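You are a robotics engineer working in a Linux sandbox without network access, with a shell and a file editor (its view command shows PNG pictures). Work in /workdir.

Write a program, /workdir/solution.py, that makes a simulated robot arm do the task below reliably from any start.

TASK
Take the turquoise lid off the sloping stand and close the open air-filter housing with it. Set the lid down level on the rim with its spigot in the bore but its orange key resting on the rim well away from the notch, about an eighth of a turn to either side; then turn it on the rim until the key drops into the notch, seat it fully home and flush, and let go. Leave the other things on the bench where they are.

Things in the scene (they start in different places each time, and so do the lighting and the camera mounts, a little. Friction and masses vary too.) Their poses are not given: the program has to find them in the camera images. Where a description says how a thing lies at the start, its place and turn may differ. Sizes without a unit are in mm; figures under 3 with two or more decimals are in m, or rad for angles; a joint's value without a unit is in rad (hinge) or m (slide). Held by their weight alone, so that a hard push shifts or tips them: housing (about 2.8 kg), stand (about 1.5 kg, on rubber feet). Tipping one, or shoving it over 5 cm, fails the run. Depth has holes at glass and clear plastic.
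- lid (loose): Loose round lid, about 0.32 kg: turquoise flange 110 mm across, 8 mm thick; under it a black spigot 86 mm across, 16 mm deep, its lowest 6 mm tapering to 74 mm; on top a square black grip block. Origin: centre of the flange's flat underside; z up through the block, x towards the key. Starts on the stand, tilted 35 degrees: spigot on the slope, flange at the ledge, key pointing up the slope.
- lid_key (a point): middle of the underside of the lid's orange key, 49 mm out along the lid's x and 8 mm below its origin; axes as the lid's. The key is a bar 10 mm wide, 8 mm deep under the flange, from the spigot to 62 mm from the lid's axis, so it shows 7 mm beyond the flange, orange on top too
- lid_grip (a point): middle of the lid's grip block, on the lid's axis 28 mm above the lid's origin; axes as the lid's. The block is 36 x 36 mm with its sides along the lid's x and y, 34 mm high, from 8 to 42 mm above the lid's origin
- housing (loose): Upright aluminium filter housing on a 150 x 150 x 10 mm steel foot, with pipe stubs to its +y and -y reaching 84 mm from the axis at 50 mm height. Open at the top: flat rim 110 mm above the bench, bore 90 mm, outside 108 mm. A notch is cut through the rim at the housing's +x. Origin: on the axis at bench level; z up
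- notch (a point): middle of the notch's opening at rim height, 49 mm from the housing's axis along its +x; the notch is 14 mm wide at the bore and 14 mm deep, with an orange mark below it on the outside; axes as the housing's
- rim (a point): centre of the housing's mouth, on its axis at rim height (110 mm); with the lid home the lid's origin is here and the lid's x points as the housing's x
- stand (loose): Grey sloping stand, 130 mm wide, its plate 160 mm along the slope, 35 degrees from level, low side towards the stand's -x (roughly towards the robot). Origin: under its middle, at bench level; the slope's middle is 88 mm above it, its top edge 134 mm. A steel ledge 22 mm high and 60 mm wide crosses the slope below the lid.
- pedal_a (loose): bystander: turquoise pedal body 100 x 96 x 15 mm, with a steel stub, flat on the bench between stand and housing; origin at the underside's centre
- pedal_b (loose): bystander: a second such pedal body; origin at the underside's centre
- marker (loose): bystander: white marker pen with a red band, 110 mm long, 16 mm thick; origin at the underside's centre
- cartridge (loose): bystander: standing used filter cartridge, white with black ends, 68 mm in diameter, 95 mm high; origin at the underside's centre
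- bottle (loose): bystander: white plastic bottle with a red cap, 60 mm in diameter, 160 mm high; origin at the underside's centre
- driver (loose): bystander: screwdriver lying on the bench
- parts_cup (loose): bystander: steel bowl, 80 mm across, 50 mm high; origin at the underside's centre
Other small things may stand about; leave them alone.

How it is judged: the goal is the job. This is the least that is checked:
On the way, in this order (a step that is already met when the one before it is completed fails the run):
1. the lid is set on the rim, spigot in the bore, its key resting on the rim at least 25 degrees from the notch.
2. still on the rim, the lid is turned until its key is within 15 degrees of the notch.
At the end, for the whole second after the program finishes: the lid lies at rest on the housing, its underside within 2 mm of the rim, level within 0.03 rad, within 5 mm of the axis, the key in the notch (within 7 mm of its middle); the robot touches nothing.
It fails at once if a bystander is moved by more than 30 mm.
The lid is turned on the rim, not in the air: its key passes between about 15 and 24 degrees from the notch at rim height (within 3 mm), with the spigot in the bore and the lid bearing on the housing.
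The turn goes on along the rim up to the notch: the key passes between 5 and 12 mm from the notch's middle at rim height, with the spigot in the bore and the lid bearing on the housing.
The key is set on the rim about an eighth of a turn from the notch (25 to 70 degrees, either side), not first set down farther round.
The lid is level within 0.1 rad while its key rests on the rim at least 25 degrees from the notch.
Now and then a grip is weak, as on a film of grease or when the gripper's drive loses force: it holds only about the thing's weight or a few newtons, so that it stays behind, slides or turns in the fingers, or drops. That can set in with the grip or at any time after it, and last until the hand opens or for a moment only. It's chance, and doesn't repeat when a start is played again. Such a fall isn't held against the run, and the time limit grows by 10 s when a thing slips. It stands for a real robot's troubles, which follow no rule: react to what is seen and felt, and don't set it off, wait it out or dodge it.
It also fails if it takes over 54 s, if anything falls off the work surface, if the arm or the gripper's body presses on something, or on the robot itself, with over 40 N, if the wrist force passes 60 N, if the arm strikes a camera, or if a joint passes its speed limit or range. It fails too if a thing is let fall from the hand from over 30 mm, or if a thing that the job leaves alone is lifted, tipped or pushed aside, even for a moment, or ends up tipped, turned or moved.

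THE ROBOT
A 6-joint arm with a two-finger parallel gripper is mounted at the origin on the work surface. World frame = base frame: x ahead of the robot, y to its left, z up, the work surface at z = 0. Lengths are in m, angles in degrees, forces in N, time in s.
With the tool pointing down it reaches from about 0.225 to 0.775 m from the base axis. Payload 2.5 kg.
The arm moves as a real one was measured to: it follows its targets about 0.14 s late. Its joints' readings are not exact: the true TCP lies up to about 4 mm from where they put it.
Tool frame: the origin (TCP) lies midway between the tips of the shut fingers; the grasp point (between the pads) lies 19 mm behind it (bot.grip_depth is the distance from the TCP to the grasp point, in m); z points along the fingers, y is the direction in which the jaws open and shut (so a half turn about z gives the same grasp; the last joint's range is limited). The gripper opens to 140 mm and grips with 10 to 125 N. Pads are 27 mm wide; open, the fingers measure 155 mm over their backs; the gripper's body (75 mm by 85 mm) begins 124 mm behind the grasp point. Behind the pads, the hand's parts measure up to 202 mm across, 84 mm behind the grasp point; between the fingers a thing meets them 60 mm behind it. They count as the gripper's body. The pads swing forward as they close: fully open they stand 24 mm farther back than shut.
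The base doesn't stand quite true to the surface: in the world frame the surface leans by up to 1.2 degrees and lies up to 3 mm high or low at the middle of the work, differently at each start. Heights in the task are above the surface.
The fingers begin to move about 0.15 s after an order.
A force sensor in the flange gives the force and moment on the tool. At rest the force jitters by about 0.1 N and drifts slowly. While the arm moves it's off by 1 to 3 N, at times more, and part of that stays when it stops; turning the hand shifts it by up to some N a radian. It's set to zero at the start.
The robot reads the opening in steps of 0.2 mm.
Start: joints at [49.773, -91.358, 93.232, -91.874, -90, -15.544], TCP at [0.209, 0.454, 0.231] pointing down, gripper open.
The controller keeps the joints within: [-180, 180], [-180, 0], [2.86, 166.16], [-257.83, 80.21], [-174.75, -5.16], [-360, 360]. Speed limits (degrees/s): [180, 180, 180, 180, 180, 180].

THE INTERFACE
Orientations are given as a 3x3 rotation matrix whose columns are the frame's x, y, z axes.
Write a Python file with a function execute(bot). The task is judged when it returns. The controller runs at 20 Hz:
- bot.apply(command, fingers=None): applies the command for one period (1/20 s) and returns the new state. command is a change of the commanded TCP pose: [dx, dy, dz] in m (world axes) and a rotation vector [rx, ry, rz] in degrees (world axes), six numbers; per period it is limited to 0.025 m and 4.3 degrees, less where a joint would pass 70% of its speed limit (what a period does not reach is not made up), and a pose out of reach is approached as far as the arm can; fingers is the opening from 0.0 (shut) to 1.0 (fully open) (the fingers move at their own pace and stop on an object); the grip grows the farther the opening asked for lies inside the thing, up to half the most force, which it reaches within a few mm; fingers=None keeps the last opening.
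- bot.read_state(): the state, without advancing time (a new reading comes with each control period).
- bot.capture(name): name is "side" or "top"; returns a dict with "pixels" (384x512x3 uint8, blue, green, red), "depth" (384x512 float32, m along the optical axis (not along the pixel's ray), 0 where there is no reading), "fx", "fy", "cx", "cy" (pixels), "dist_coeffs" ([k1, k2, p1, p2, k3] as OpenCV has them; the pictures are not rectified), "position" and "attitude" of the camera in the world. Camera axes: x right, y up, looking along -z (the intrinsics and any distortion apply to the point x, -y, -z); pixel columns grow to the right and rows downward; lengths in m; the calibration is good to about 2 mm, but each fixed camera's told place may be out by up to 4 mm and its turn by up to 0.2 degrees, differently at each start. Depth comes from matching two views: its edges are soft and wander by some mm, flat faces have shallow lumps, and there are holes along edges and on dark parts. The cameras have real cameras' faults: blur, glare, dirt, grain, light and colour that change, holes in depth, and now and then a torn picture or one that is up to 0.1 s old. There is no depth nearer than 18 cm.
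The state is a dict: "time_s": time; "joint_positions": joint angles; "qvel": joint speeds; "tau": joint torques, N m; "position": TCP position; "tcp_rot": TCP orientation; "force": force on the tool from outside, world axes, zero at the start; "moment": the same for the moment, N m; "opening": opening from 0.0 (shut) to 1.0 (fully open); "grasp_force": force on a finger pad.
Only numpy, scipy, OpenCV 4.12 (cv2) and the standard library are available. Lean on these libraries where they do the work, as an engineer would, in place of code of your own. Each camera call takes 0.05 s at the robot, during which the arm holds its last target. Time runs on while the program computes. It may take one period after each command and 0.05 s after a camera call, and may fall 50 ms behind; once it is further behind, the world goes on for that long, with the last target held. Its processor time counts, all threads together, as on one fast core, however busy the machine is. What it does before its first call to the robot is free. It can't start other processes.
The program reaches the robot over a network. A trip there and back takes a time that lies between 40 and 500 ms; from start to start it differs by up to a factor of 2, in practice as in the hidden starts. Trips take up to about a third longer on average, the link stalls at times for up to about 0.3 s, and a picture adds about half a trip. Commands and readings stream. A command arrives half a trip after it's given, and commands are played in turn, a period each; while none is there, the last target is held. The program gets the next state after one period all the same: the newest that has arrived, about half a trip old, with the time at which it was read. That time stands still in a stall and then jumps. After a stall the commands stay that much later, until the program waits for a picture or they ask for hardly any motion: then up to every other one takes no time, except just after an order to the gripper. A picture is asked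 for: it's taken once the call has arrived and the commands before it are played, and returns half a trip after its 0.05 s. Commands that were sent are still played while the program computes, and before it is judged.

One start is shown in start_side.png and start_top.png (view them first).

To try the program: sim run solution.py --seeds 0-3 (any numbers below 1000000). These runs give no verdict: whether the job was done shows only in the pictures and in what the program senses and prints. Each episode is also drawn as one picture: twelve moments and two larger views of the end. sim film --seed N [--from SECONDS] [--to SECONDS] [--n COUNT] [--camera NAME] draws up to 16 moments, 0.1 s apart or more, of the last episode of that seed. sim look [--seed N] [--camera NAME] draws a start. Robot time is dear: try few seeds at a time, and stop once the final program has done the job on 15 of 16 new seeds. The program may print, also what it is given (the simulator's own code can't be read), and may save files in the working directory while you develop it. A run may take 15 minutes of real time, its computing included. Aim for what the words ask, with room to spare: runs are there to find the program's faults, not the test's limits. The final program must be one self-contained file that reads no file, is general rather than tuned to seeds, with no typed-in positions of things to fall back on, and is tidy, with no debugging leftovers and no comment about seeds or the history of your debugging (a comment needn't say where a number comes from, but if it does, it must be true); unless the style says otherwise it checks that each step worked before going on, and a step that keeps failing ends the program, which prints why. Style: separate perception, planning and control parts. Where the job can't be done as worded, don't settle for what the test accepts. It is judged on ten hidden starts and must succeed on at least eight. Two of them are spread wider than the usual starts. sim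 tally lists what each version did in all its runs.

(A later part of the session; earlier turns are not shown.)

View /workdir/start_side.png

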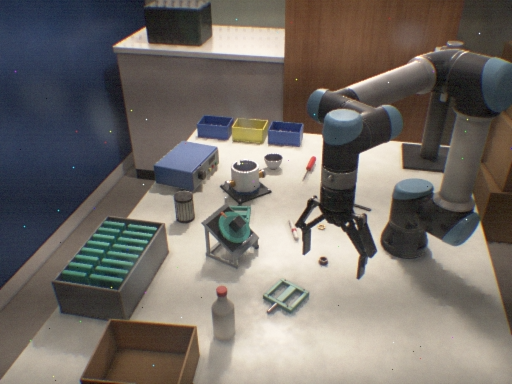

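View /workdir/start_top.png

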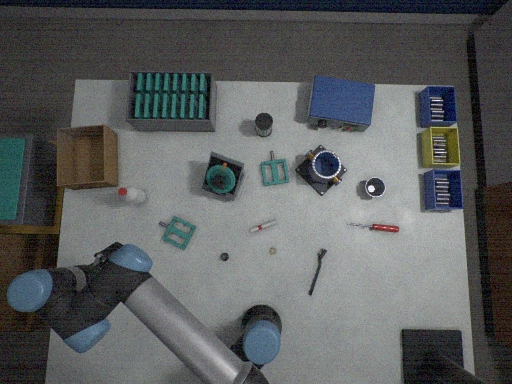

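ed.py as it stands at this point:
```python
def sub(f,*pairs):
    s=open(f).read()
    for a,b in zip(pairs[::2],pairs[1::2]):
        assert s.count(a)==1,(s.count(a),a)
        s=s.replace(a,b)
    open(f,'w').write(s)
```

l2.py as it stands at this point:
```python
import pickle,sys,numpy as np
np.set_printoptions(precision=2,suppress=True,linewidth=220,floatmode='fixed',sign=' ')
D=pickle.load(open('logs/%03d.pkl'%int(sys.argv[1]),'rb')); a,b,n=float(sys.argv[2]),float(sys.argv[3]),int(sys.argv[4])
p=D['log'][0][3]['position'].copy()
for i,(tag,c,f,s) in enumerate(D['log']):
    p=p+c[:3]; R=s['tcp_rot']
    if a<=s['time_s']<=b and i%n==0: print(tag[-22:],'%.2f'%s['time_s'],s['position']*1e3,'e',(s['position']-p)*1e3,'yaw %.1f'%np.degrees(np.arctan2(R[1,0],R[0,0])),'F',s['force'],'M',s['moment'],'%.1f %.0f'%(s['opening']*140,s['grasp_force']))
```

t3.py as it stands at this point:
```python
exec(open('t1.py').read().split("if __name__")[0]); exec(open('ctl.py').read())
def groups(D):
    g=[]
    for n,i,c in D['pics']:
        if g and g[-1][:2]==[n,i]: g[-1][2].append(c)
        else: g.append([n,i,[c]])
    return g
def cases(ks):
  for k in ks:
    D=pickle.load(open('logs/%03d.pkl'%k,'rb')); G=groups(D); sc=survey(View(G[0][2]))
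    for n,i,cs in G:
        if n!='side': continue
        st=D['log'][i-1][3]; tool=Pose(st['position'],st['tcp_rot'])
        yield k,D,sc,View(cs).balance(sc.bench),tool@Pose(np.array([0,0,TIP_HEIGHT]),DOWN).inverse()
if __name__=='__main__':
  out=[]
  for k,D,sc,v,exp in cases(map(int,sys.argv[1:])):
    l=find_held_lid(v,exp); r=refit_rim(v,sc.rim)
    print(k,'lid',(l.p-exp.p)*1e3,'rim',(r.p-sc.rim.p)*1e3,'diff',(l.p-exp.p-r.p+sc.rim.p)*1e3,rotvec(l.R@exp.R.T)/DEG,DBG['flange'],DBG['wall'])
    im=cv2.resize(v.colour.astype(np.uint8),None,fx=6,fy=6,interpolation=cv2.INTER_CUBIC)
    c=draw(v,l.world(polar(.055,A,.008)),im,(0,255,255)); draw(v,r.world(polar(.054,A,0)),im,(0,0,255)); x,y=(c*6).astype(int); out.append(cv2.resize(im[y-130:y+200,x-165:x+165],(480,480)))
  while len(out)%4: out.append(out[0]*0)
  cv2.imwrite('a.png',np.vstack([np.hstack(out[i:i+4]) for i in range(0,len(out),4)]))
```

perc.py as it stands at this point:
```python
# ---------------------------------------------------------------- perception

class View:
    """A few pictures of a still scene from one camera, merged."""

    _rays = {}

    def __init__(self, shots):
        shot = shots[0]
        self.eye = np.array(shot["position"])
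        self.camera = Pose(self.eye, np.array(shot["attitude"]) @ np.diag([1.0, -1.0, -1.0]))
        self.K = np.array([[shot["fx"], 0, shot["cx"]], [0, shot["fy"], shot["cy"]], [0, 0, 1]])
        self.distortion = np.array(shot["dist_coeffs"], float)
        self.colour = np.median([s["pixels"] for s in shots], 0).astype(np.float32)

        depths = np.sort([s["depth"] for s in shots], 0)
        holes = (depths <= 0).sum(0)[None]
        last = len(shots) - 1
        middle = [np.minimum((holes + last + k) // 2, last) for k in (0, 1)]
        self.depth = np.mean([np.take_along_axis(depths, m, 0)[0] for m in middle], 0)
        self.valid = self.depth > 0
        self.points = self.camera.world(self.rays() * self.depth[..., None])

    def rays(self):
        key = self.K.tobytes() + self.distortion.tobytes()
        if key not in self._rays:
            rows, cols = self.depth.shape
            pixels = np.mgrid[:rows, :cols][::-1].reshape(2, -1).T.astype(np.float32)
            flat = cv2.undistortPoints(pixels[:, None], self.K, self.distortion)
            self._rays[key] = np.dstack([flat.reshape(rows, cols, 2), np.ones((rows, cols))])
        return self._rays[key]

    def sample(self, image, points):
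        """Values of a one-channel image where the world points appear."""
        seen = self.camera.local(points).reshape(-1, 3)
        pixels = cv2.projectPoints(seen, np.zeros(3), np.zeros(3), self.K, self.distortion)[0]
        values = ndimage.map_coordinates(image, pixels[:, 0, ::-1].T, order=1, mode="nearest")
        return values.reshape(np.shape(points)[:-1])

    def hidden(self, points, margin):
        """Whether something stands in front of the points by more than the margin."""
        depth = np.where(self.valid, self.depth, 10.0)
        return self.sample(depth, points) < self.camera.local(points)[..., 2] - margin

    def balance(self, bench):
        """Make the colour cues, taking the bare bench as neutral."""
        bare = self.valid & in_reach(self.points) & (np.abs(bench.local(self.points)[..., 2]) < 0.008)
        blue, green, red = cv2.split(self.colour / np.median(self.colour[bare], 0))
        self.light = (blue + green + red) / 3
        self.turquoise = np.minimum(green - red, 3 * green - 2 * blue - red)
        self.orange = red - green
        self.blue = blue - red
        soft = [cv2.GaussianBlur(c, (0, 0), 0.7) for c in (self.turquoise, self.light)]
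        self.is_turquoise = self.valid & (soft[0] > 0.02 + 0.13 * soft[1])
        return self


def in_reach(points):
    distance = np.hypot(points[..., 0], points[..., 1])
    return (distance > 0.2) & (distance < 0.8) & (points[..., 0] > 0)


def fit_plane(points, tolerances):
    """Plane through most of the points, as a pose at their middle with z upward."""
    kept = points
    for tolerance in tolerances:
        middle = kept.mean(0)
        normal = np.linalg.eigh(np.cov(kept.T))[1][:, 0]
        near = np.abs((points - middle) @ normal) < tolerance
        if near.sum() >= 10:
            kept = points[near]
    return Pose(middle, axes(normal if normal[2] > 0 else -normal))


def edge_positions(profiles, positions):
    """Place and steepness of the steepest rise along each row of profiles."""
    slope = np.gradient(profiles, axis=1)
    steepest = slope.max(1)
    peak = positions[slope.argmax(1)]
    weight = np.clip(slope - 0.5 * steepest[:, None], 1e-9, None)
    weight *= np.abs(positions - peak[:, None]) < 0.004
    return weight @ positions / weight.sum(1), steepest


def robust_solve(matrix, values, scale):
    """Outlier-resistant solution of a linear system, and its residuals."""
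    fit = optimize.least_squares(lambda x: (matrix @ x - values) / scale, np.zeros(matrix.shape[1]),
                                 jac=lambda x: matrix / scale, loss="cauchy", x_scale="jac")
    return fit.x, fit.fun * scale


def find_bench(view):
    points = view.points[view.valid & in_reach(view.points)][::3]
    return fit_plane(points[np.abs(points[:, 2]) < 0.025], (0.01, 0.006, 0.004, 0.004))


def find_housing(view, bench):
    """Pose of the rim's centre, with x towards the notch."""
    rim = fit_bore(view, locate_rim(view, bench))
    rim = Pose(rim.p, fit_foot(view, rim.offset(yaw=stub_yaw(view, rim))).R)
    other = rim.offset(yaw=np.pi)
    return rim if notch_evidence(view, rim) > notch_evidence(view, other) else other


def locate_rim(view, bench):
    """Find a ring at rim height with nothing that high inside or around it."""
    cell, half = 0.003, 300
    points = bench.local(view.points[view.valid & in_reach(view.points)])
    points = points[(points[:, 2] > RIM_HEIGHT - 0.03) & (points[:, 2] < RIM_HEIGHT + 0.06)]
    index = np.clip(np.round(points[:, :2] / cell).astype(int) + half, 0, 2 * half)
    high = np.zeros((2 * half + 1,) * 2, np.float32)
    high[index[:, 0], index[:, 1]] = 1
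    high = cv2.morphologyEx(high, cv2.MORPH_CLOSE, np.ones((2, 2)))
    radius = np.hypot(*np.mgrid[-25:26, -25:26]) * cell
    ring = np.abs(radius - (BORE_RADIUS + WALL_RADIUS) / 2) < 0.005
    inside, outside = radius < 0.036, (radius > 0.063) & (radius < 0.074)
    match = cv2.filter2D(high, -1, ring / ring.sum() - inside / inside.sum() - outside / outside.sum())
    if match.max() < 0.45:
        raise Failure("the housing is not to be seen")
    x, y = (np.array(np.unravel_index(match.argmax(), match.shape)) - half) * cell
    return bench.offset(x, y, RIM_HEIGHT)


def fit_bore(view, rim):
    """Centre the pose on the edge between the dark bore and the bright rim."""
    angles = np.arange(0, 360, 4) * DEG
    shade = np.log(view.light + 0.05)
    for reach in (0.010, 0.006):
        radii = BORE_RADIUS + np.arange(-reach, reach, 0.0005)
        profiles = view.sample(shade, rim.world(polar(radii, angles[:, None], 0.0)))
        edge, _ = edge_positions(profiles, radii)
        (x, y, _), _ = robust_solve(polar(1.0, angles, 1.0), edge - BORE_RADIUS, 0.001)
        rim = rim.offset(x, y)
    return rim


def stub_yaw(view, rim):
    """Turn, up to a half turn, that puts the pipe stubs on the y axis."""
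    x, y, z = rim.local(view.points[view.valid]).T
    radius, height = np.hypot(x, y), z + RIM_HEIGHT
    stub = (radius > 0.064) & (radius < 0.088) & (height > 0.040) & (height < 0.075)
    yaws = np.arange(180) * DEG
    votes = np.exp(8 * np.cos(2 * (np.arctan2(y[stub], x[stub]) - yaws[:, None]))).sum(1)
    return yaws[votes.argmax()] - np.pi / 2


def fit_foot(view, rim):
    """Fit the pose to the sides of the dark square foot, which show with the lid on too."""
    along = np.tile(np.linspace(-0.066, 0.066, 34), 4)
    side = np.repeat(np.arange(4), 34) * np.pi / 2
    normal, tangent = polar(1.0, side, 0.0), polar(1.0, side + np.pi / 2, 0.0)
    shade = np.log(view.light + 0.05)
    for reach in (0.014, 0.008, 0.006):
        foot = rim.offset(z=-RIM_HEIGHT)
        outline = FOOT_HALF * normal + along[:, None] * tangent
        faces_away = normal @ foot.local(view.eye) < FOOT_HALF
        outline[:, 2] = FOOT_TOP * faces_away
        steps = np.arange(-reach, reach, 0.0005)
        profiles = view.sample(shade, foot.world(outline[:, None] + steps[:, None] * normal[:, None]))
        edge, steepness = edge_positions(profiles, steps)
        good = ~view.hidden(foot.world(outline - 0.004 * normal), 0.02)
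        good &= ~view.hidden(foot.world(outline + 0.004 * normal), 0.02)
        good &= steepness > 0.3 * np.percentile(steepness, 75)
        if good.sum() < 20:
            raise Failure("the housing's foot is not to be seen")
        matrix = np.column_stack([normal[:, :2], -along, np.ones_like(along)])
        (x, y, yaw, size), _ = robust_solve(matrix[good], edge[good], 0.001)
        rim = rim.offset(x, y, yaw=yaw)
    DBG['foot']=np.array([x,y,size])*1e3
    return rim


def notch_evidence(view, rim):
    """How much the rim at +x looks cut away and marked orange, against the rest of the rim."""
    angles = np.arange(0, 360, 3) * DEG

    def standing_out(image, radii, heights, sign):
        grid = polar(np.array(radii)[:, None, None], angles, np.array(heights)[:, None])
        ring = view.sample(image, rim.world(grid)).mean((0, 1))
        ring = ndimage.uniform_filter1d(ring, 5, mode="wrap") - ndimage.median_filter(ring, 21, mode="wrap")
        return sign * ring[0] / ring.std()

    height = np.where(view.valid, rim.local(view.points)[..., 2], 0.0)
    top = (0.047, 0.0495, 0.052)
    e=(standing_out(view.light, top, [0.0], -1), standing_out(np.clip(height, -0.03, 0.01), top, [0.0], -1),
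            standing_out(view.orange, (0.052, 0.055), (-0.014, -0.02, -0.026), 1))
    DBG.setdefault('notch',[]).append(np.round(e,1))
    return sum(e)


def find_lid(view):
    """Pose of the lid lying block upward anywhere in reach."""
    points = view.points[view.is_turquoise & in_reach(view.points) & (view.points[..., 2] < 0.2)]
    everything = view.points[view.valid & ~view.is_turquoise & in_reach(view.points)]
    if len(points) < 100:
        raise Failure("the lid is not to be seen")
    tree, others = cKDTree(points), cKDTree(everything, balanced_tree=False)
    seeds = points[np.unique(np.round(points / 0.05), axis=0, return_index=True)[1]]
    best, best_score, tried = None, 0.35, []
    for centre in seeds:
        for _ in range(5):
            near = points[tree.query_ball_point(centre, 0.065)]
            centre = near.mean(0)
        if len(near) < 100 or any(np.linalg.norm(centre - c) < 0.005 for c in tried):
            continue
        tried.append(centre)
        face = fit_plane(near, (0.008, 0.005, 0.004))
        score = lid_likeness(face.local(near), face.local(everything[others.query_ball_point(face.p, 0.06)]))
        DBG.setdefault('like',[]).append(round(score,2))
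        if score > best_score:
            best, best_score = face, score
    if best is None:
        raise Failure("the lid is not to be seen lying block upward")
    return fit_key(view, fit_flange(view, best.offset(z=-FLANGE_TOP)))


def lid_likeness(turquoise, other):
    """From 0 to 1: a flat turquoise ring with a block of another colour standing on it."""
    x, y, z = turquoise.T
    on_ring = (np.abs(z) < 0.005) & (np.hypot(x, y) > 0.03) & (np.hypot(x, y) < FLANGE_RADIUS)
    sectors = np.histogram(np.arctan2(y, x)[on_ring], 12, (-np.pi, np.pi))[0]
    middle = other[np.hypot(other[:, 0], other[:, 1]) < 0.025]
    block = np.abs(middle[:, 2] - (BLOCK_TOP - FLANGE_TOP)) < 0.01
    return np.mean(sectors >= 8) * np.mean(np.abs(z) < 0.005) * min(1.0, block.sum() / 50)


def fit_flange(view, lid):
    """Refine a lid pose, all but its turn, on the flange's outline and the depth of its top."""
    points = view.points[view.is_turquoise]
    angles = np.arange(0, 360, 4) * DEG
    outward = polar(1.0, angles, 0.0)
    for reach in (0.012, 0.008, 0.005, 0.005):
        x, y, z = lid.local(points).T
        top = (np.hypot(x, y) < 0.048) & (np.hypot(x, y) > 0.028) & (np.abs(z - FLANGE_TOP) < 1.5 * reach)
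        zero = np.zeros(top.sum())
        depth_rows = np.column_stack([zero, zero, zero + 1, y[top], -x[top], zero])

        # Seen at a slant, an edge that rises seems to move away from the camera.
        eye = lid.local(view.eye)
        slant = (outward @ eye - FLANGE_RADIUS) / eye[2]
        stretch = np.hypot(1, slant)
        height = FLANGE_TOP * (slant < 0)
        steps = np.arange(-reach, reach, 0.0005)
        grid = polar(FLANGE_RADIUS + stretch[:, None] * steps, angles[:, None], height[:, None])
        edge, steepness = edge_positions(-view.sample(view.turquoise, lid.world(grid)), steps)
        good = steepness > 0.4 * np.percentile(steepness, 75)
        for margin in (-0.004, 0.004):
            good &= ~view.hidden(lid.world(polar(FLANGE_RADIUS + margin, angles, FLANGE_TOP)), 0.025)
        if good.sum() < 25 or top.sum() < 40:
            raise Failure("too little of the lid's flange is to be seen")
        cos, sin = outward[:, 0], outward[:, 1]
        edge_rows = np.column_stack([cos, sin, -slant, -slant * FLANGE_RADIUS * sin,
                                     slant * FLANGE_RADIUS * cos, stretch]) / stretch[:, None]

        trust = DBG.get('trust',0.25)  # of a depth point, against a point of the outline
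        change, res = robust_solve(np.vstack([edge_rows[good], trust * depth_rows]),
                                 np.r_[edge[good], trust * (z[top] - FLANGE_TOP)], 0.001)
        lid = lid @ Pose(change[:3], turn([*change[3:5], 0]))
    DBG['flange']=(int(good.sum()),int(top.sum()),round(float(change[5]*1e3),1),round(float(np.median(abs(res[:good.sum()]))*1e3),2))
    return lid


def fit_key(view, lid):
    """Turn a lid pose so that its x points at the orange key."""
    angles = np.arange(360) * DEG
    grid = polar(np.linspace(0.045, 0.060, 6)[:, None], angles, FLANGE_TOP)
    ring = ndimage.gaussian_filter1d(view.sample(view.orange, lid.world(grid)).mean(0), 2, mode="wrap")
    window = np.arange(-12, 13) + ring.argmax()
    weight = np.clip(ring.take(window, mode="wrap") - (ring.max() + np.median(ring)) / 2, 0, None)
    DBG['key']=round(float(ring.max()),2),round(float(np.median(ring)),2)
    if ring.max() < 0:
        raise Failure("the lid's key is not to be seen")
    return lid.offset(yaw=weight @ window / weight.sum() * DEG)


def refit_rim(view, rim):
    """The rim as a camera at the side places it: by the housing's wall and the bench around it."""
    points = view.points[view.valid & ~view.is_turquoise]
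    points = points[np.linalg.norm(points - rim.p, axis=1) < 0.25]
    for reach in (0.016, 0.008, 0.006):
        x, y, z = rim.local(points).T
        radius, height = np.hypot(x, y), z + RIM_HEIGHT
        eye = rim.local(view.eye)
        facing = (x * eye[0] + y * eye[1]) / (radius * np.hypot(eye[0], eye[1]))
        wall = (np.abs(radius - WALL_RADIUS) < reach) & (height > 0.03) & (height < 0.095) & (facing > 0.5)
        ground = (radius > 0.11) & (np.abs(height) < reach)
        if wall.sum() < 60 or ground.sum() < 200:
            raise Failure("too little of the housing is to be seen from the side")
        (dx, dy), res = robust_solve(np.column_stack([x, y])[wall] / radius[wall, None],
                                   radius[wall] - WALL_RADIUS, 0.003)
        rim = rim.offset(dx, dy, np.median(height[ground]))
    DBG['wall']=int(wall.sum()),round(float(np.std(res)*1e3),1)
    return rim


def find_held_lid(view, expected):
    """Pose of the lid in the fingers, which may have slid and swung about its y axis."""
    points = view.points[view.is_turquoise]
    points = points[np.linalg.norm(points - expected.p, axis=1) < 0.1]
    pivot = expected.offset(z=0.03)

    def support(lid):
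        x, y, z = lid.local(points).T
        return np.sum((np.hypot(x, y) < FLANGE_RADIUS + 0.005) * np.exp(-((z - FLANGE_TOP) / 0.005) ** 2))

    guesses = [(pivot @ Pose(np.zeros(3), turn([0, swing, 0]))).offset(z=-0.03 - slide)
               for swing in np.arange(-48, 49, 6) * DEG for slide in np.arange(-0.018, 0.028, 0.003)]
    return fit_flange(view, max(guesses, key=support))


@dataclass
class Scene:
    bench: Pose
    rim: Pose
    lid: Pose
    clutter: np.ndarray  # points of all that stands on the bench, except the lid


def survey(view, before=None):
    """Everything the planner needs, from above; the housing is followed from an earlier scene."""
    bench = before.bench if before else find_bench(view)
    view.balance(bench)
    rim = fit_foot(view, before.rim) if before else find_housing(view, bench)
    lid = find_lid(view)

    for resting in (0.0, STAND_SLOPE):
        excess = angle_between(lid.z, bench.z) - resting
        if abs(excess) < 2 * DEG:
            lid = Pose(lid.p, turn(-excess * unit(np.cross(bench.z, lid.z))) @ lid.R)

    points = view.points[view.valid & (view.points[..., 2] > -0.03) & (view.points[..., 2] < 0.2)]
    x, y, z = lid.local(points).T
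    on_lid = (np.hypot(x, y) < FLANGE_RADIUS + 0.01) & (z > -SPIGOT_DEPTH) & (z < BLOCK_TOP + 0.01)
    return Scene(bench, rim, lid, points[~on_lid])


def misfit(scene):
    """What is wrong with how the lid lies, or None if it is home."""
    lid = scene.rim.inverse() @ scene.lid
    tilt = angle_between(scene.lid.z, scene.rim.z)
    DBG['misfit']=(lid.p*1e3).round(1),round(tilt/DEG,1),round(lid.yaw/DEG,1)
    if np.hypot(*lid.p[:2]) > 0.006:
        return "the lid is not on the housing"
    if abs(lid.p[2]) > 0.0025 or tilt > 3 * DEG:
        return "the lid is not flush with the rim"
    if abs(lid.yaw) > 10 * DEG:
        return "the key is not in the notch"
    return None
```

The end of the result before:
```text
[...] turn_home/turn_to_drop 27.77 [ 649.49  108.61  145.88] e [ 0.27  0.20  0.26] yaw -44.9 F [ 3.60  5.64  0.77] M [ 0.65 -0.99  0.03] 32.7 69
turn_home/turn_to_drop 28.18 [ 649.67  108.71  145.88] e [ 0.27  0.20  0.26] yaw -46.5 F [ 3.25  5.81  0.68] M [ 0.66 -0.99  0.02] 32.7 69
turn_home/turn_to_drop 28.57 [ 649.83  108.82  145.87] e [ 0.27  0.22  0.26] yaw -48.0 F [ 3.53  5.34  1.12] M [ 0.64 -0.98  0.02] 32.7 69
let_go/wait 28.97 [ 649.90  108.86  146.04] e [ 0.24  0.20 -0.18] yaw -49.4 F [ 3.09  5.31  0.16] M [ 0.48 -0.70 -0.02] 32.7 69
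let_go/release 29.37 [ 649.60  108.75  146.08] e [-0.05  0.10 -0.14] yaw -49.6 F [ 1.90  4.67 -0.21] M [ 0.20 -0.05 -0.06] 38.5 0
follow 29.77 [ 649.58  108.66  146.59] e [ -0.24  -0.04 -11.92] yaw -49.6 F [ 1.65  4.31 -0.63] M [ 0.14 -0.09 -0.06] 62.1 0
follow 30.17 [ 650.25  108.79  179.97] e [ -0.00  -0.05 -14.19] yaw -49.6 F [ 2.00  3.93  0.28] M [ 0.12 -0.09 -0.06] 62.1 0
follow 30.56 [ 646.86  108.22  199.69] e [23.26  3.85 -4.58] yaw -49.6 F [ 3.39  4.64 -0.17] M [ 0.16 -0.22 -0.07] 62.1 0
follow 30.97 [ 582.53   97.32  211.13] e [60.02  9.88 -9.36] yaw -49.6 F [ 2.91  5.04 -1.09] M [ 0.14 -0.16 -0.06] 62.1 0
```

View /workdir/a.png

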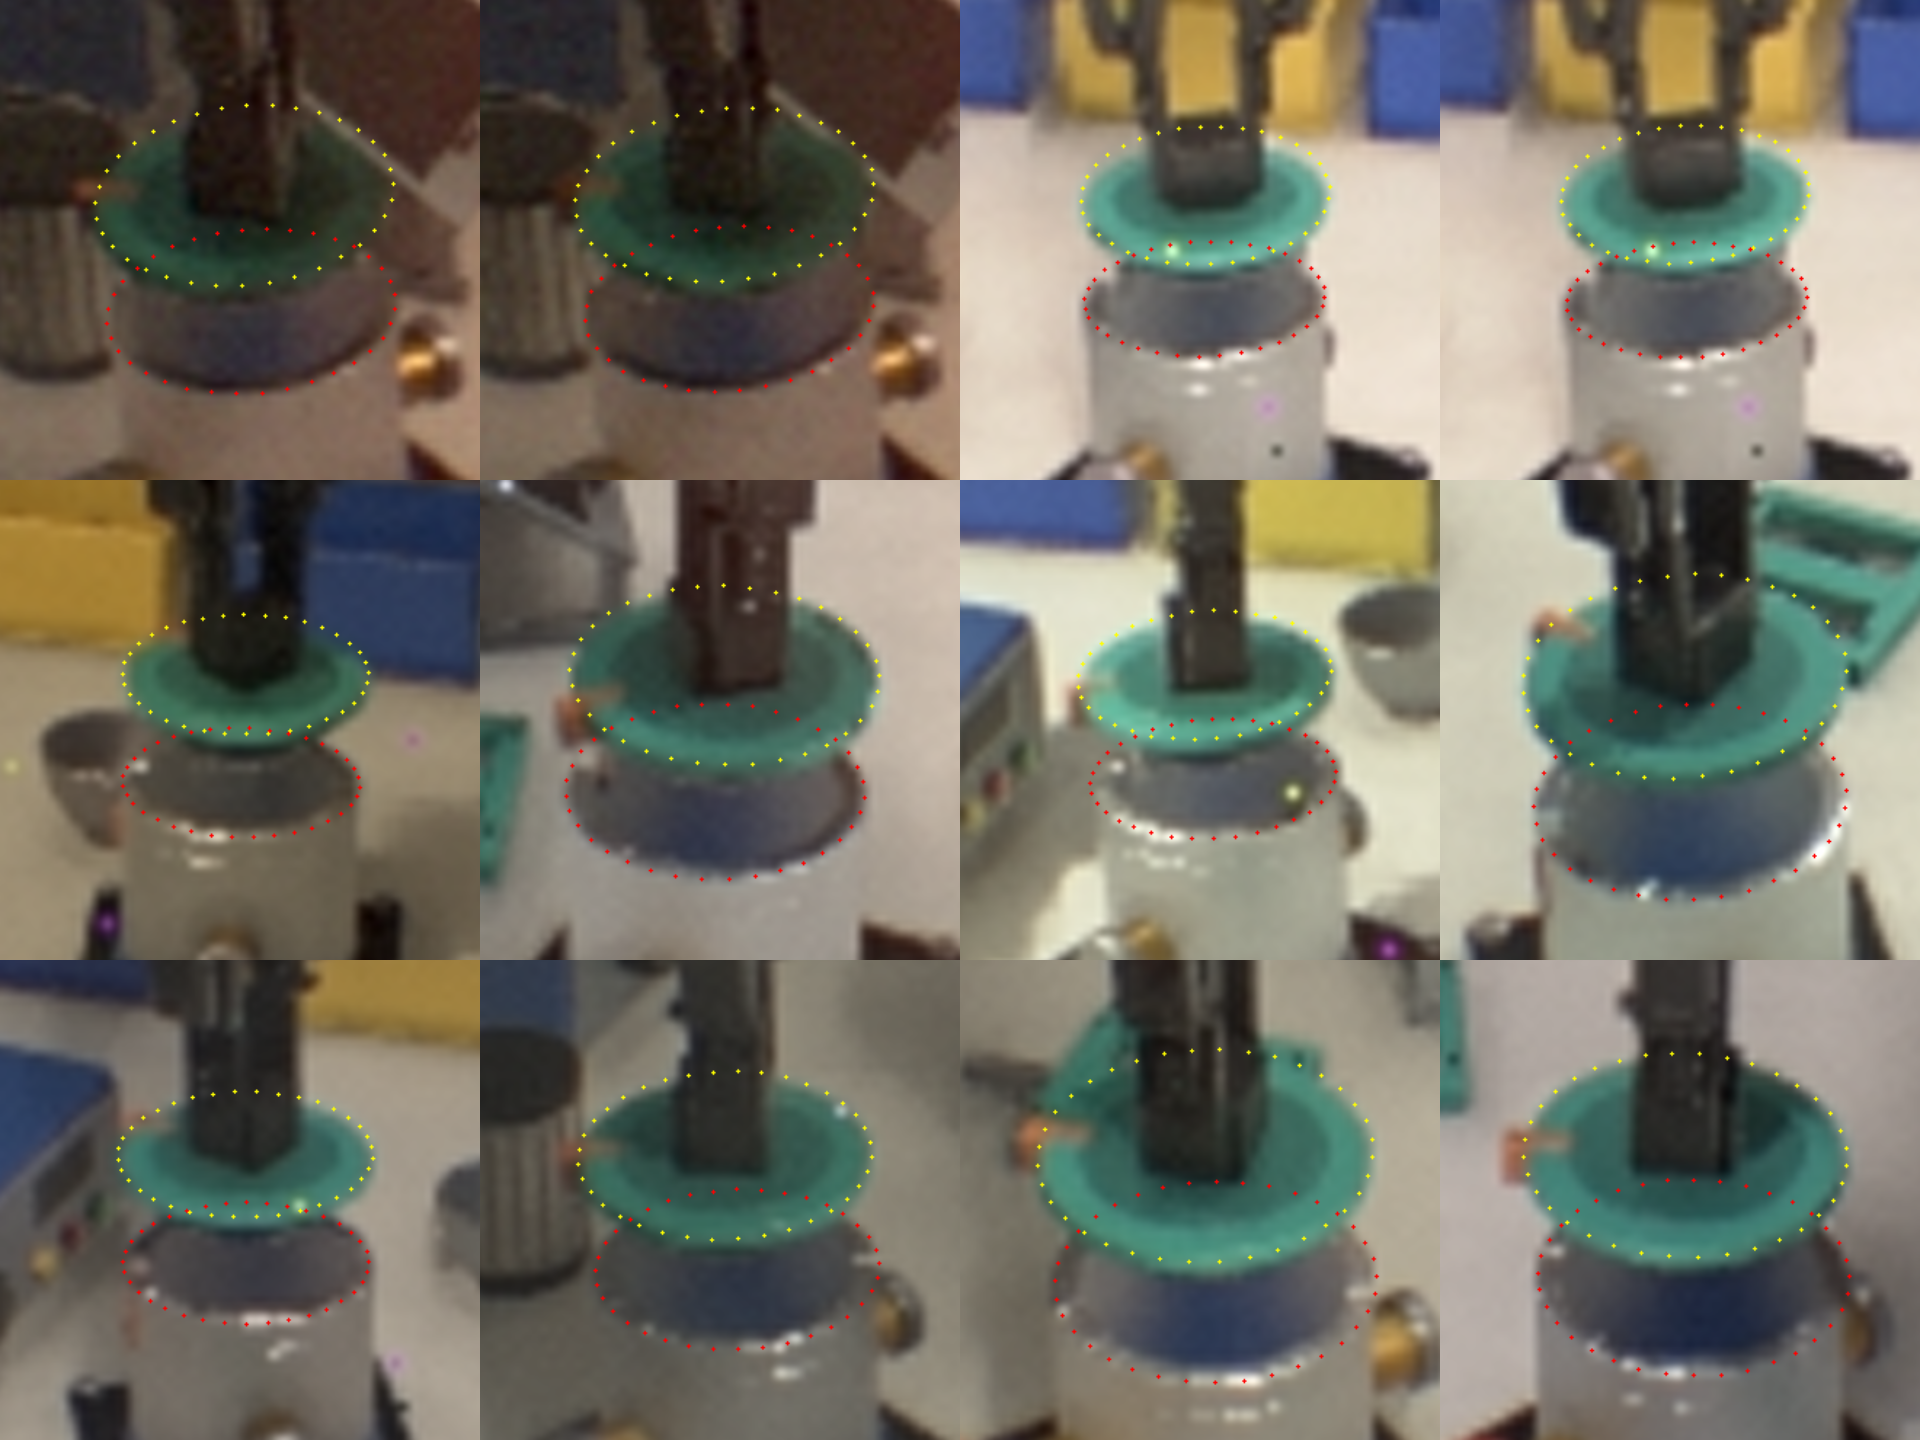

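```bash
cd /workdir; cat > t4.py <<'E'
exec(open('t3.py').read().split("if __name__=='__main__':\n  out=[]\n  for k,D")[0])
out=[]
for k,D,sc,v,exp in cases([5,3,7]):
    l=find_held_lid(v,exp); l0=Pose(l.p,exp.R)
    px=lambda P:cv2.projectPoints(v.camera.local(P),np.zeros(3),np.zeros(3),v.K,v.distortion)[0][:,0]
    x,y=px(l.p[None])[0].astype(int); r=24;S=10
    row=[]
    z=np.clip(exp.local(v.points)[...,2]-exp.local(l.p)[2]-.008,-.015,.015)/.03*255+127
    for img in (v.colour,np.dstack([np.clip(v.turquoise*400+80,0,255)]*3),cv2.applyColorMap(z.astype(np.uint8),cv2.COLORMAP_JET)*v.valid[...,None]):
        im=cv2.resize(img[y-r:y+r,x-r:x+r].astype(np.uint8),None,fx=S,fy=S,interpolation=cv2.INTER_NEAREST)
        for P,c in((l.world(polar(.055,A,.008)),(0,255,255)),(l.world(polar(.055,A,0)),(0,0,255))):
            for p in px(P): cv2.circle(im,tuple(((p-[x-r,y-r]+.5)*S).round().astype(int)),2,c,-1)
        row.append(im)
    out.append(np.hstack(row))
cv2.imwrite('a.png',np.vstack(out[1:]))
E
python3 t4.py
```

View /workdir/a.png

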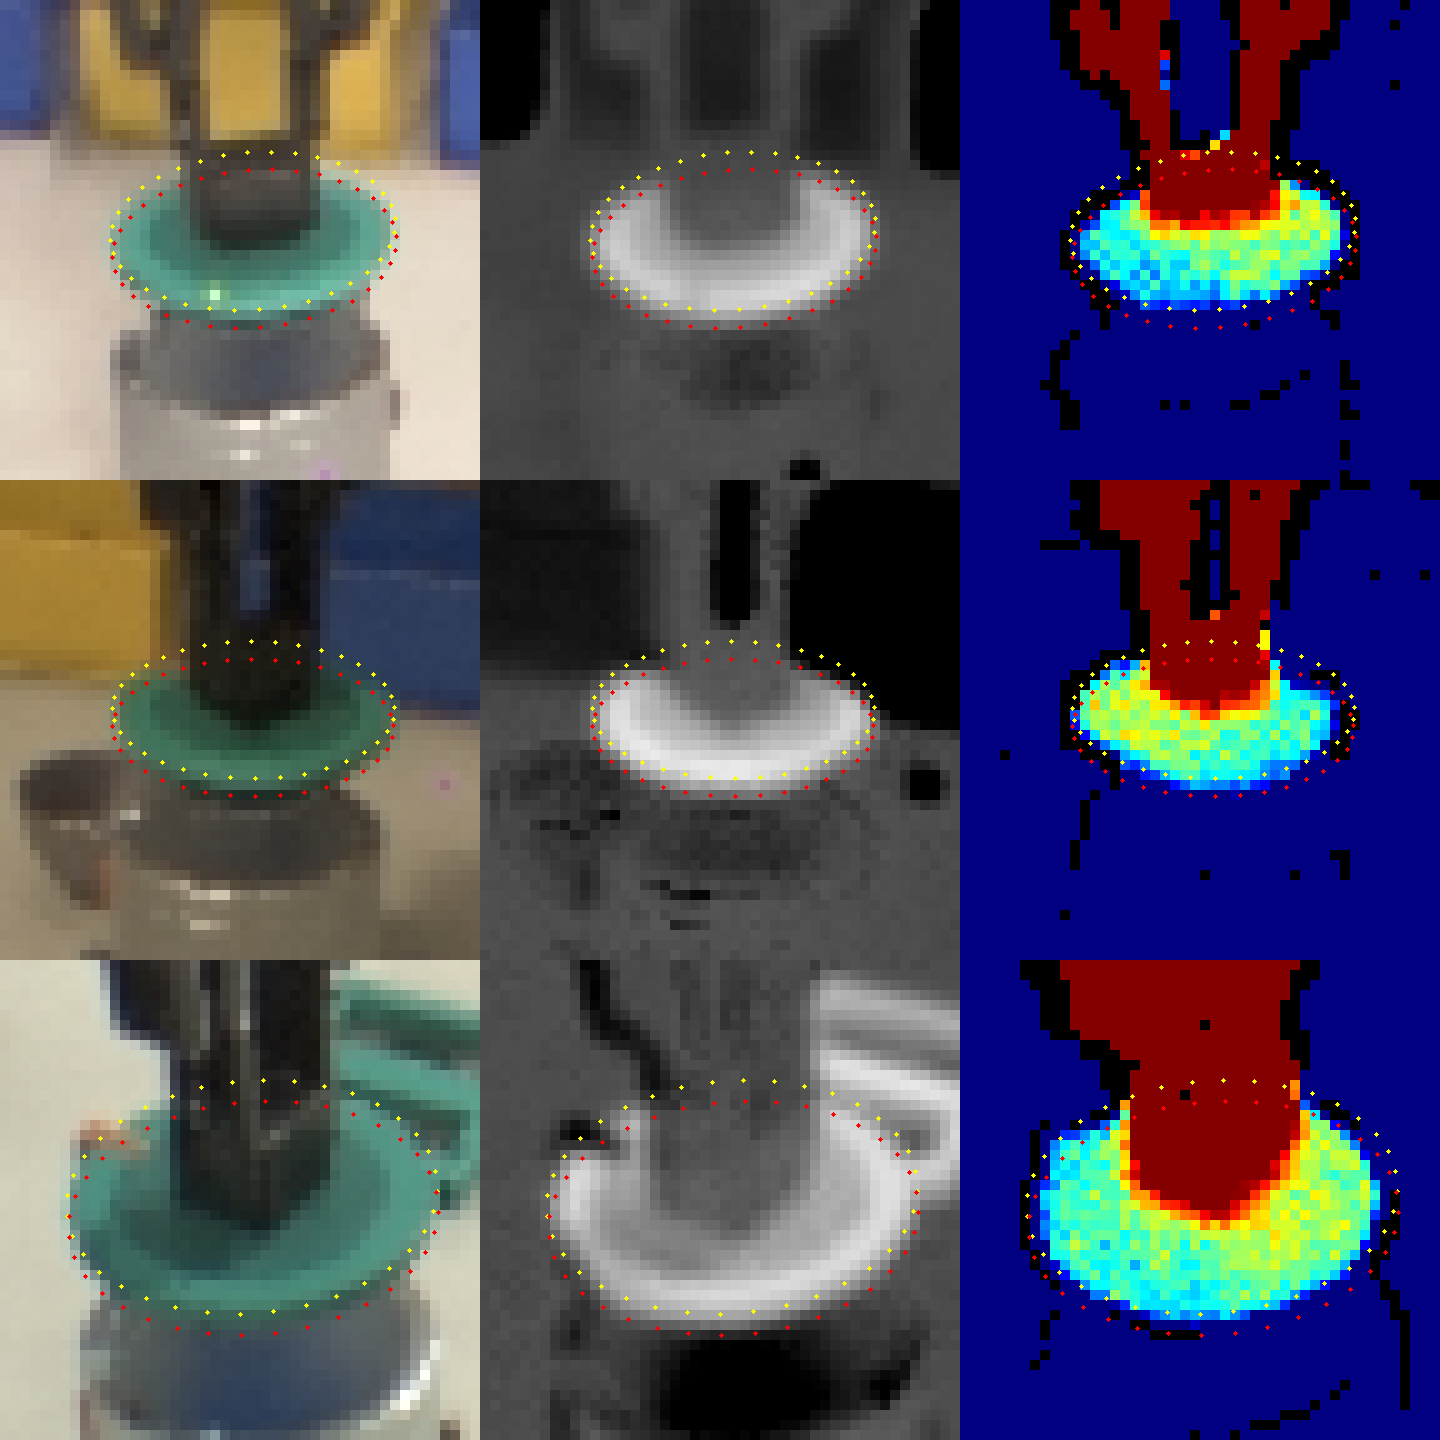

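```bash
cd /workdir; python3 - <<'E'
from ed import sub
sub('perc.py',
'''    points = view.points[view.is_turquoise]
    angles = np.arange(0, 360, 4) * DEG
    outward''','''    points = view.points[ndimage.binary_erosion(view.is_turquoise, DBG.get('st'),iterations=DBG.get('er',1)) if DBG.get('er',1) else view.is_turquoise]
    angles = np.arange(0, 360, 4) * DEG
    outward''',
'''        height = FLANGE_TOP * (slant < 0)
''','''        rho=DBG.get('rho',0)
        height = np.where(slant<0,FLANGE_TOP-rho,rho)
''',
"FLANGE_RADIUS + stretch[:, None] * steps","FLANGE_RADIUS - rho + stretch[:, None] * (steps+rho)",
"top.sum() < 40","top.sum() < 15")
E
cat > t5.py <<'E'
exec(open('t3.py').read().split("if __name__=='__main__':\n  out=[]\n  for k,D")[0])
C=list(cases([0,1,2,3,4,6,7,9,10,5,8])); R=[refit_rim(c[3],c[2].rim) for c in C]
zt=np.array([c[1]['dbg']['sight'][0][2]-(c[1]['dbg']['land'][0][1]-7.6) for c in C[:9]]); print(zt)
for er,st in((0,None),(1,None),(1,np.ones((3,3))),(2,None)):
 for rho in(0,.002,.004):
  for tr in(.25,.1):
    DBG.update(er=er,st=st,rho=rho,trust=tr); T=[];E=[];S=[]
    for (k,D,sc,v,exp),r in zip(C,R):
        try: l=find_held_lid(v,exp)
        except Failure: l=Pose(exp.p*np.nan,exp.R)
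        T.append(rotvec(l.R@exp.R.T)[:2]/DEG); E.append((l.p-exp.p-r.p+sc.rim.p)*1e3); S.append(DBG['flange'][1:3])
    T=np.array(T);E=np.array(E);S=np.array(S)
    print(er,st is not None,rho,tr,'tilt',T.mean(0),T.std(0),abs(T).max(0),'z %.1f %.1f'%((E[:9,2]-zt).mean(),(E[:9,2]-zt).std()),'xy',E[:,:2].mean(0),'size %.1f %.1f'%(S[:,1].mean(),S[:,1].std()),S[:,0].min())
E
OMP_NUM_THREADS=1 python3 t5.py
```

```text
[ 0.1  0.7 -5.7  1.3 -2.  -2.7 -0.7  1.2 -2.1]
0 False 0 0.25 tilt [-3.  -0.3] [1.7 0.7] [6.6 1.5] z 0.4 0.8 xy [-0.2  1.4] size -2.1 0.5 109.0
0 False 0 0.1 tilt [-3.5 -0.6] [1.5 1. ] [6.8 2.7] z 0.5 0.8 xy [-0.1  1.3] size -2.2 0.4 108.0
0 False 0.002 0.25 tilt [-3.4 -0.4] [1.7 0.7] [7.1 1.6] z 0.5 0.8 xy [-0.2  1.4] size -1.6 0.5 108.0
0 False 0.002 0.1 tilt [-3.9 -0.8] [1.6 0.9] [7.2 2.6] z 0.6 0.7 xy [-0.2  1.3] size -1.8 0.5 109.0
0 False 0.004 0.25 tilt [-3.9 -0.7] [1.8 0.8] [7.8 1.9] z 0.7 0.8 xy [-0.3  1.5] size -1.3 0.6 109.0
0 False 0.004 0.1 tilt [-4.6 -1. ] [1.6 1. ] [8.2 2.8] z 0.8 0.7 xy [-0.2  1.4] size -1.4 0.5 110.0
1 False 0 0.25 tilt [-3.  -0.3] [1.7 0.7] [6.7 1.5] z 0.4 0.9 xy [-0.2  1.4] size -2.1 0.5 103.0
1 False 0 0.1 tilt [-3.5 -0.6] [1.5 1. ] [6.9 2.8] z 0.5 0.8 xy [-0.2  1.3] size -2.2 0.4 103.0
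1 False 0.002 0.25 tilt [-3.3 -0.4] [1.8 0.7] [7.1 1.6] z 0.5 0.8 xy [-0.2  1.4] size -1.6 0.6 103.0
1 False 0.002 0.1 tilt [-3.9 -0.7] [1.6 0.9] [7.3 2.7] z 0.6 0.8 xy [-0.2  1.3] size -1.8 0.5 103.0
1 False 0.004 0.25 tilt [-3.9 -0.7] [1.8 0.8] [7.9 1.9] z 0.6 0.9 xy [-0.3  1.5] size -1.2 0.6 103.0
1 False 0.004 0.1 tilt [-4.6 -1. ] [1.6 1. ] [8.2 2.8] z 0.8 0.8 xy [-0.2  1.4] size -1.4 0.5 105.0
1 True 0 0.25 tilt [-3.  -0.3] [1.8 0.7] [6.8 1.5] z 0.5 0.9 xy [-0.2  1.5] size -2.1 0.5 96.0
1 True 0 0.1 tilt [-3.6 -0.6] [1.6 1. ] [6.8 2.8] z 0.6 0.8 xy [-0.2  1.4] size -2.3 0.4 93.0
1 True 0.002 0.25 tilt [-3.4 -0.4] [1.8 0.7] [7.2 1.6] z 0.6 0.9 xy [-0.3  1.5] size -1.6 0.6 96.0
1 True 0.002 0.1 tilt [-3.9 -0.7] [1.6 0.9] [7.3 2.6] z 0.7 0.8 xy [-0.2  1.5] size -1.8 0.5 94.0
1 True 0.004 0.25 tilt [-3.9 -0.7] [1.8 0.8] [7.9 1.8] z 0.7 0.9 xy [-0.3  1.7] size -1.3 0.6 97.0
1 True 0.004 0.1 tilt [-4.6 -1. ] [1.6 1. ] [8.2 2.8] z 0.9 0.8 xy [-0.3  1.6] size -1.4 0.5 96.0
2 False 0 0.25 tilt [-3.1 -0.3] [1.7 0.8] [6.8 1.5] z 0.6 1.0 xy [-0.3  1.8] size -2.1 0.5 83.0
2 False 0 0.1 tilt [-3.7 -0.7] [1.6 1. ] [6.8 2.8] z 0.8 1.0 xy [-0.3  1.8] size -2.3 0.4 82.0
2 False 0.002 0.25 tilt [-3.5 -0.5] [1.8 0.7] [7.2 1.6] z 0.8 1.0 xy [-0.3  1.7] size -1.7 0.5 84.0
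2 False 0.002 0.1 tilt [-4.  -0.7] [1.7 1. ] [7.3 2.7] z 0.9 1.0 xy [-0.3  1.8] size -1.8 0.4 84.0
2 False 0.004 0.25 tilt [-4.  -0.7] [1.8 0.9] [8.  1.9] z 0.9 1.0 xy [-0.4  2. ] size -1.3 0.6 83.0
2 False 0.004 0.1 tilt [-4.7 -1. ] [1.6 1.1] [8.2 2.8] z 1.1 0.9 xy [-0.4  2. ] size -1.4 0.5 83.0
```

```bash
cd /workdir; python3 - <<'E'
import pickle,numpy as np
for k in range(11):
    L=pickle.load(open('logs/%03d.pkl'%k,'rb'))['log']
    i=next(i for i,l in enumerate(L) if l[3]['grasp_force']>30); j=next(i for i,l in enumerate(L) if 'let_go' in l[0])
    o=np.array([l[3]['opening']*140 for l in L]); g=np.array([l[3]['grasp_force'] for l in L]); t=np.array([l[3]['time_s'] for l in L])
    print(k,o[i:i+8].round(1),g[i:i+8].round(),'then',o[i+5:j].min().round(1),o[i+5:j].max().round(1),g[i+5:j].min().round(1),g[i+5:j].max().round(1), 'peakF close',max(np.linalg.norm(l[3]['force']-L[i-20][3]['force']) for l in L[i-10:i+8]).round(1))
E
python3 l2.py 8 10.7 11.8 1;  python3 l2.py 8 35 41 3
```

```text
0 [34.6 34.2 34.  33.8 33.8 33.8 33.8 33.8] [39. 53. 55. 61. 61. 61. 61. 61.] then 33.8 33.8 60.6 62.4 peakF close 14.0
1 [34.6 34.  33.8 33.8 33.8 33.8 33.8 33.7] [41. 54. 60. 60. 60. 60. 60. 61.] then 33.7 33.8 60.3 62.8 peakF close 12.5
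2 [34.4 33.8 33.3 33.3 33.3 33.3 33.3 33.3] [36. 47. 60. 61. 61. 61. 61. 61.] then 33.3 33.3 60.7 62.4 peakF close 10.6
3 [34.4 33.8 33.5 33.5 33.5 33.5 33.5 33.5] [38. 50. 60. 60. 60. 60. 60. 60.] then 33.3 33.5 60.4 62.6 peakF close 15.6
4 [34.4 33.8 33.5 33.5 33.5 33.5 33.5 33.5] [38. 50. 61. 61. 61. 61. 61. 61.] then 33.3 33.5 60.7 63.0 peakF close 11.7
5 [34.6 34.  33.8 33.8 33.8 33.8 33.8 33.8] [41. 54. 61. 61. 61. 61. 61. 61.] then 33.7 33.8 60.8 62.5 peakF close 8.8
6 [34.6 34.  33.5 33.5 33.5 33.5 33.5 33.5] [37. 49. 61. 61. 61. 61. 61. 61.] then 33.5 33.5 60.8 62.9 peakF close 10.9
7 [34.2 34.  33.7 33.7 33.7 33.7 33.7 33.7] [47. 53. 61. 61. 61. 61. 61. 61.] then 33.7 33.7 60.6 62.6 peakF close 14.7
8 [34.6 34.2 33.5 33.5 33.5 33.5 33.5 33.5] [37. 46. 61. 61. 61. 61. 61. 61.] then 32.7 33.5 60.7 69.7 peakF close 12.2
9 [34.8 34.  33.8 33.8 33.8 33.8 33.8 33.8] [37. 55. 61. 61. 61. 61. 61. 61.] then 33.8 33.8 60.6 62.3 peakF close 13.2
10 [34.2 34.  33.8 33.8 33.8 33.8 33.8 33.8] [48. 53. 61. 61. 61. 61. 61. 61.] then 33.7 33.8 60.7 62.6 peakF close 13.7
follow 10.70 [ 650.40  104.45  180.35] e [-0.15 -0.16  7.77] yaw 6.3 F [ 0.34  2.66 -2.92] M [ 0.10 -0.02 -0.03] 33.5 61
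follow/settle 10.73 [ 650.36  104.52  178.19] e [-0.19 -0.09  5.61] yaw 6.3 F [ 0.15  2.14 -3.16] M [ 0.09 -0.01 -0.03] 33.5 61
follow/settle 10.80 [ 650.29  104.59  174.89] e [-0.27 -0.02  2.31] yaw 6.3 F [ 0.49  2.20 -3.07] M [ 0.07 -0.03 -0.02] 33.5 61
follow/settle 10.84 [ 650.32  104.59  173.73] e [-0.24 -0.01  1.16] yaw 6.3 F [ 0.17  2.32 -2.71] M [ 0.08 -0.03 -0.02] 33.5 61
follow/settle 10.90 [ 650.31  104.61  172.83] e [-0.25  0.00  0.25] yaw 6.3 F [-0.37  3.33 -2.45] M [ 0.09 -0.01 -0.03] 33.5 61
follow/settle 10.95 [ 650.34  104.61  172.51] e [-0.22  0.00 -0.07] yaw 6.3 F [ 0.18  3.31 -2.26] M [ 0.09 -0.03 -0.03] 33.5 61
follow/settle 11.01 [ 650.37  104.61  172.35] e [-0.19 -0.00 -0.23] yaw 6.3 F [-0.08  3.37 -2.32] M [ 0.09 -0.02 -0.03] 33.5 61
__init__/follow 11.57 [ 650.36  104.61  172.20] e [-0.17 -0.23 -0.05] yaw 6.3 F [ 0.04  2.99 -2.40] M [ 0.09 -0.03 -0.03] 32.7 69
__init__/follow 11.62 [ 650.39  104.61  172.23] e [-0.08 -0.89  0.90] yaw 6.3 F [ 0.09  3.21 -2.32] M [ 0.09 -0.03 -0.04] 32.7 69
__init__/follow 11.65 [ 650.40  104.62  172.22] e [ 0.01 -1.81  2.19] yaw 6.3 F [ 0.14  2.77 -2.49] M [ 0.08 -0.02 -0.03] 32.7 69
__init__/follow 11.71 [ 650.40  104.75  172.04] e [ 0.12 -2.68  3.40] yaw 6.3 F [ 0.66  2.96 -2.29] M [ 0.06 -0.04 -0.02] 32.7 69
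__init__/follow 11.77 [ 650.39  105.20  171.45] e [ 0.18 -3.08  4.03] yaw 6.3 F [ 0.33  2.68 -2.28] M [ 0.06 -0.04 -0.02] 32.7 69
follow/settle 35.06 [ 642.27  107.53  186.61] e [-4.79 -0.84  0.77] yaw -51.7 F [ 2.47  4.38 -0.07] M [ 0.26 -0.12 -0.04] 62.1 0
follow/settle 35.23 [ 646.61  108.29  185.79] e [-0.44 -0.08 -0.05] yaw -51.7 F [ 1.62  4.37 -0.20] M [ 0.24 -0.01 -0.04] 62.1 0
grasp/follow 35.38 [ 647.00  108.37  185.81] e [-0.07  0.02  0.31] yaw -51.7 F [ 1.70  4.24 -0.05] M [ 0.24 -0.01 -0.04] 62.1 0
grasp/follow 35.52 [ 647.08  108.35  185.68] e [-0.13  0.31  5.10] yaw -51.7 F [ 1.71  4.01 -0.02] M [ 0.23  0.00 -0.04] 62.1 0
grasp/follow 35.67 [ 647.21  108.15  182.71] e [-0.27  0.70 11.71] yaw -51.7 F [ 1.84  4.80  0.35] M [ 0.26 -0.01 -0.05] 62.1 0
grasp/follow 35.83 [ 647.45  107.70  175.03] e [-0.37  0.99 15.81] yaw -51.7 F [ 2.21  4.40  0.33] M [ 0.25 -0.01 -0.05] 62.1 0
grasp/follow 35.97 [ 647.73  107.06  164.78] e [-0.42  1.03 16.53] yaw -51.7 F [ 2.19  3.38  0.23] M [ 0.25 -0.01 -0.05] 62.1 0
grasp/follow 36.13 [ 648.03  106.28  152.20] e [-0.32  0.71 11.30] yaw -51.7 F [ 1.84  4.62 -0.05] M [ 0.25 -0.01 -0.05] 62.1 0
grasp/follow 36.27 [ 648.21  105.77  143.91] e [-0.28  0.49  7.71] yaw -51.7 F [ 2.58  4.33  0.49] M [ 0.24 -0.02 -0.05] 62.1 0
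grasp/follow 36.42 [ 648.46  105.41  138.41] e [-0.17  0.44  7.25] yaw -51.7 F [ 2.11  3.85  0.14] M [ 0.24 -0.01 -0.05] 62.1 0
grasp/follow/settle 36.58 [ 648.54  105.07  132.88] e [-0.10  0.12  1.91] yaw -51.7 F [ 2.13  4.81  0.13] M [ 0.25 -0.01 -0.05] 62.1 0
grasp/follow/settle 36.73 [ 648.59  104.96  131.18] e [-0.05  0.01  0.21] yaw -51.7 F [ 2.24  4.49  0.02] M [ 0.25 -0.02 -0.06] 62.1 0
grasp 36.88 [ 648.63  104.95  130.98] e [-0.01  0.00  0.01] yaw -51.7 F [ 2.43  4.58 -0.11] M [ 0.25 -0.02 -0.05] 62.1 0
grasp 37.02 [ 648.63  104.95  130.97] e [-0.01  0.00 -0.00] yaw -51.7 F [ 2.23  4.56 -0.03] M [ 0.24 -0.02 -0.05] 61.1 0
grasp 37.18 [ 648.64  104.95  130.97] e [-0.00  0.00  0.00] yaw -51.7 F [ 2.18  4.79 -0.09] M [ 0.25 -0.02 -0.05] 51.2 0
grasp 37.27 [ 648.63  104.95  130.96] e [-0.01  0.00 -0.01] yaw -51.7 F [ 2.19  4.60  0.17] M [ 0.25 -0.02 -0.06] 49.6 0
grasp 37.46 [ 648.69  104.98  131.00] e [ 0.04  0.03  0.03] yaw -51.7 F [ 1.96  4.78  0.18] M [ 0.30 -0.09 -0.04] 46.0 0
grasp 37.62 [ 648.74  105.01  131.06] e [ 0.10  0.05  0.09] yaw -51.7 F [ 3.14  4.72  0.59] M [ 0.36 -0.23 -0.03] 45.1 0
grasp 37.77 [ 649.02  105.23  131.28] e [ 0.38  0.28  0.31] yaw -51.7 F [ 5.98  7.09  2.91] M [ 1.23 -1.20  0.09] 42.4 2
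grasp 37.93 [ 649.57  105.70  131.72] e [ 0.67  0.55  0.76] yaw -51.7 F [ 7.52  9.16  3.11] M [ 1.91 -2.03  0.19] 39.3 4
grasp 38.08 [ 649.61  105.67  131.82] e [ 0.24  0.14  0.87] yaw -51.7 F [ 9.23  9.78  5.00] M [ 2.02 -2.35  0.21] 36.5 5
grasp 38.23 [ 649.66  105.79  131.97] e [ 0.28  0.26  1.02] yaw -51.7 F [ 4.39  8.18  8.55] M [ 1.57 -0.99  0.16] 34.6 38
grasp/wait 38.38 [ 649.80  105.87  132.11] e [ 0.43  0.34  1.15] yaw -51.7 F [  1.68   7.00  10.21] M [ 1.07  0.10  0.05] 33.7 61
follow 38.52 [ 649.86  105.90  132.10] e [ 0.81  0.04 -5.88] yaw -51.7 F [  0.73   6.43  10.63] M [ 0.91  0.44  0.01] 33.7 61
follow 38.68 [ 649.85  105.91  132.15] e [  1.57  -0.73 -21.96] yaw -51.7 F [ 1.41  6.15  8.24] M [ 0.90  0.17  0.02] 33.7 61
follow 38.83 [ 649.25  106.27  135.08] e [  1.63  -1.03 -32.91] yaw -51.7 F [ 5.72  7.11 -5.77] M [ 1.46 -1.51  0.08] 33.5 61
follow 38.98 [ 648.36  106.38  147.07] e [  0.47  -0.50 -24.82] yaw -51.7 F [ 1.74  3.54 -4.03] M [ 0.28  0.04 -0.04] 33.5 62
follow 39.13 [ 647.82  107.12  162.75] e [-0.38  0.63 -9.82] yaw -51.7 F [ 1.76  4.60 -2.84] M [ 0.32  0.01 -0.05] 33.5 62
follow 39.27 [ 647.51  107.52  169.69] e [-0.85  1.11 -2.88] yaw -51.7 F [ 1.63  5.44 -3.39] M [ 0.34  0.04 -0.05] 33.5 62
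follow 39.43 [ 648.13  106.34  171.89] e [-0.50  0.07 -0.68] yaw -51.3 F [ 2.56  3.91 -2.85] M [ 0.09 -0.13 -0.05] 33.5 62
follow 39.57 [ 648.17  106.33  172.14] e [-0.82  0.23 -0.43] yaw -49.3 F [ 2.13  4.03 -3.63] M [ 0.13 -0.12 -0.06] 33.5 62
follow 39.73 [ 648.38  106.32  172.22] e [-1.03  0.42 -0.35] yaw -44.7 F [ 2.08  4.98 -3.52] M [ 0.13 -0.09 -0.06] 33.5 62
follow 39.86 [ 648.63  106.20  172.22] e [-1.21  0.51 -0.35] yaw -39.3 F [ 1.45  5.15 -2.73] M [ 0.14 -0.08 -0.06] 33.5 62
follow 40.03 [ 649.09  105.98  172.24] e [-1.17  0.50 -0.34] yaw -30.6 F [ 0.79  4.73 -2.82] M [ 0.13 -0.05 -0.05] 33.5 62
follow 40.17 [ 649.48  105.79  172.24] e [-1.14  0.48 -0.34] yaw -22.8 F [ 0.69  4.22 -3.28] M [ 0.13 -0.05 -0.05] 33.5 62
follow 40.33 [ 649.91  105.58  172.24] e [-1.00  0.41 -0.34] yaw -14.6 F [ 0.42  3.06 -3.10] M [ 0.11 -0.04 -0.03] 33.5 62
follow 40.48 [ 650.32  105.38  172.23] e [-0.78  0.31 -0.34] yaw -6.7 F [-0.09  3.14 -3.34] M [ 0.11 -0.03 -0.04] 33.5 62
follow 40.62 [ 650.62  105.23  172.24] e [-0.54  0.18 -0.34] yaw -0.8 F [ 0.12  3.76 -3.31] M [ 0.10 -0.04 -0.04] 33.5 62
follow/settle 40.77 [ 650.84  105.12  172.24] e [-0.31  0.07 -0.34] yaw 3.3 F [ 0.29  3.01 -3.02] M [ 0.09 -0.04 -0.04] 33.5 62
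follow/settle 40.92 [ 650.96  105.07  172.23] e [-0.20  0.02 -0.35] yaw 5.6 F [-0.02  2.56 -3.09] M [ 0.09 -0.04 -0.02] 33.5 62
```

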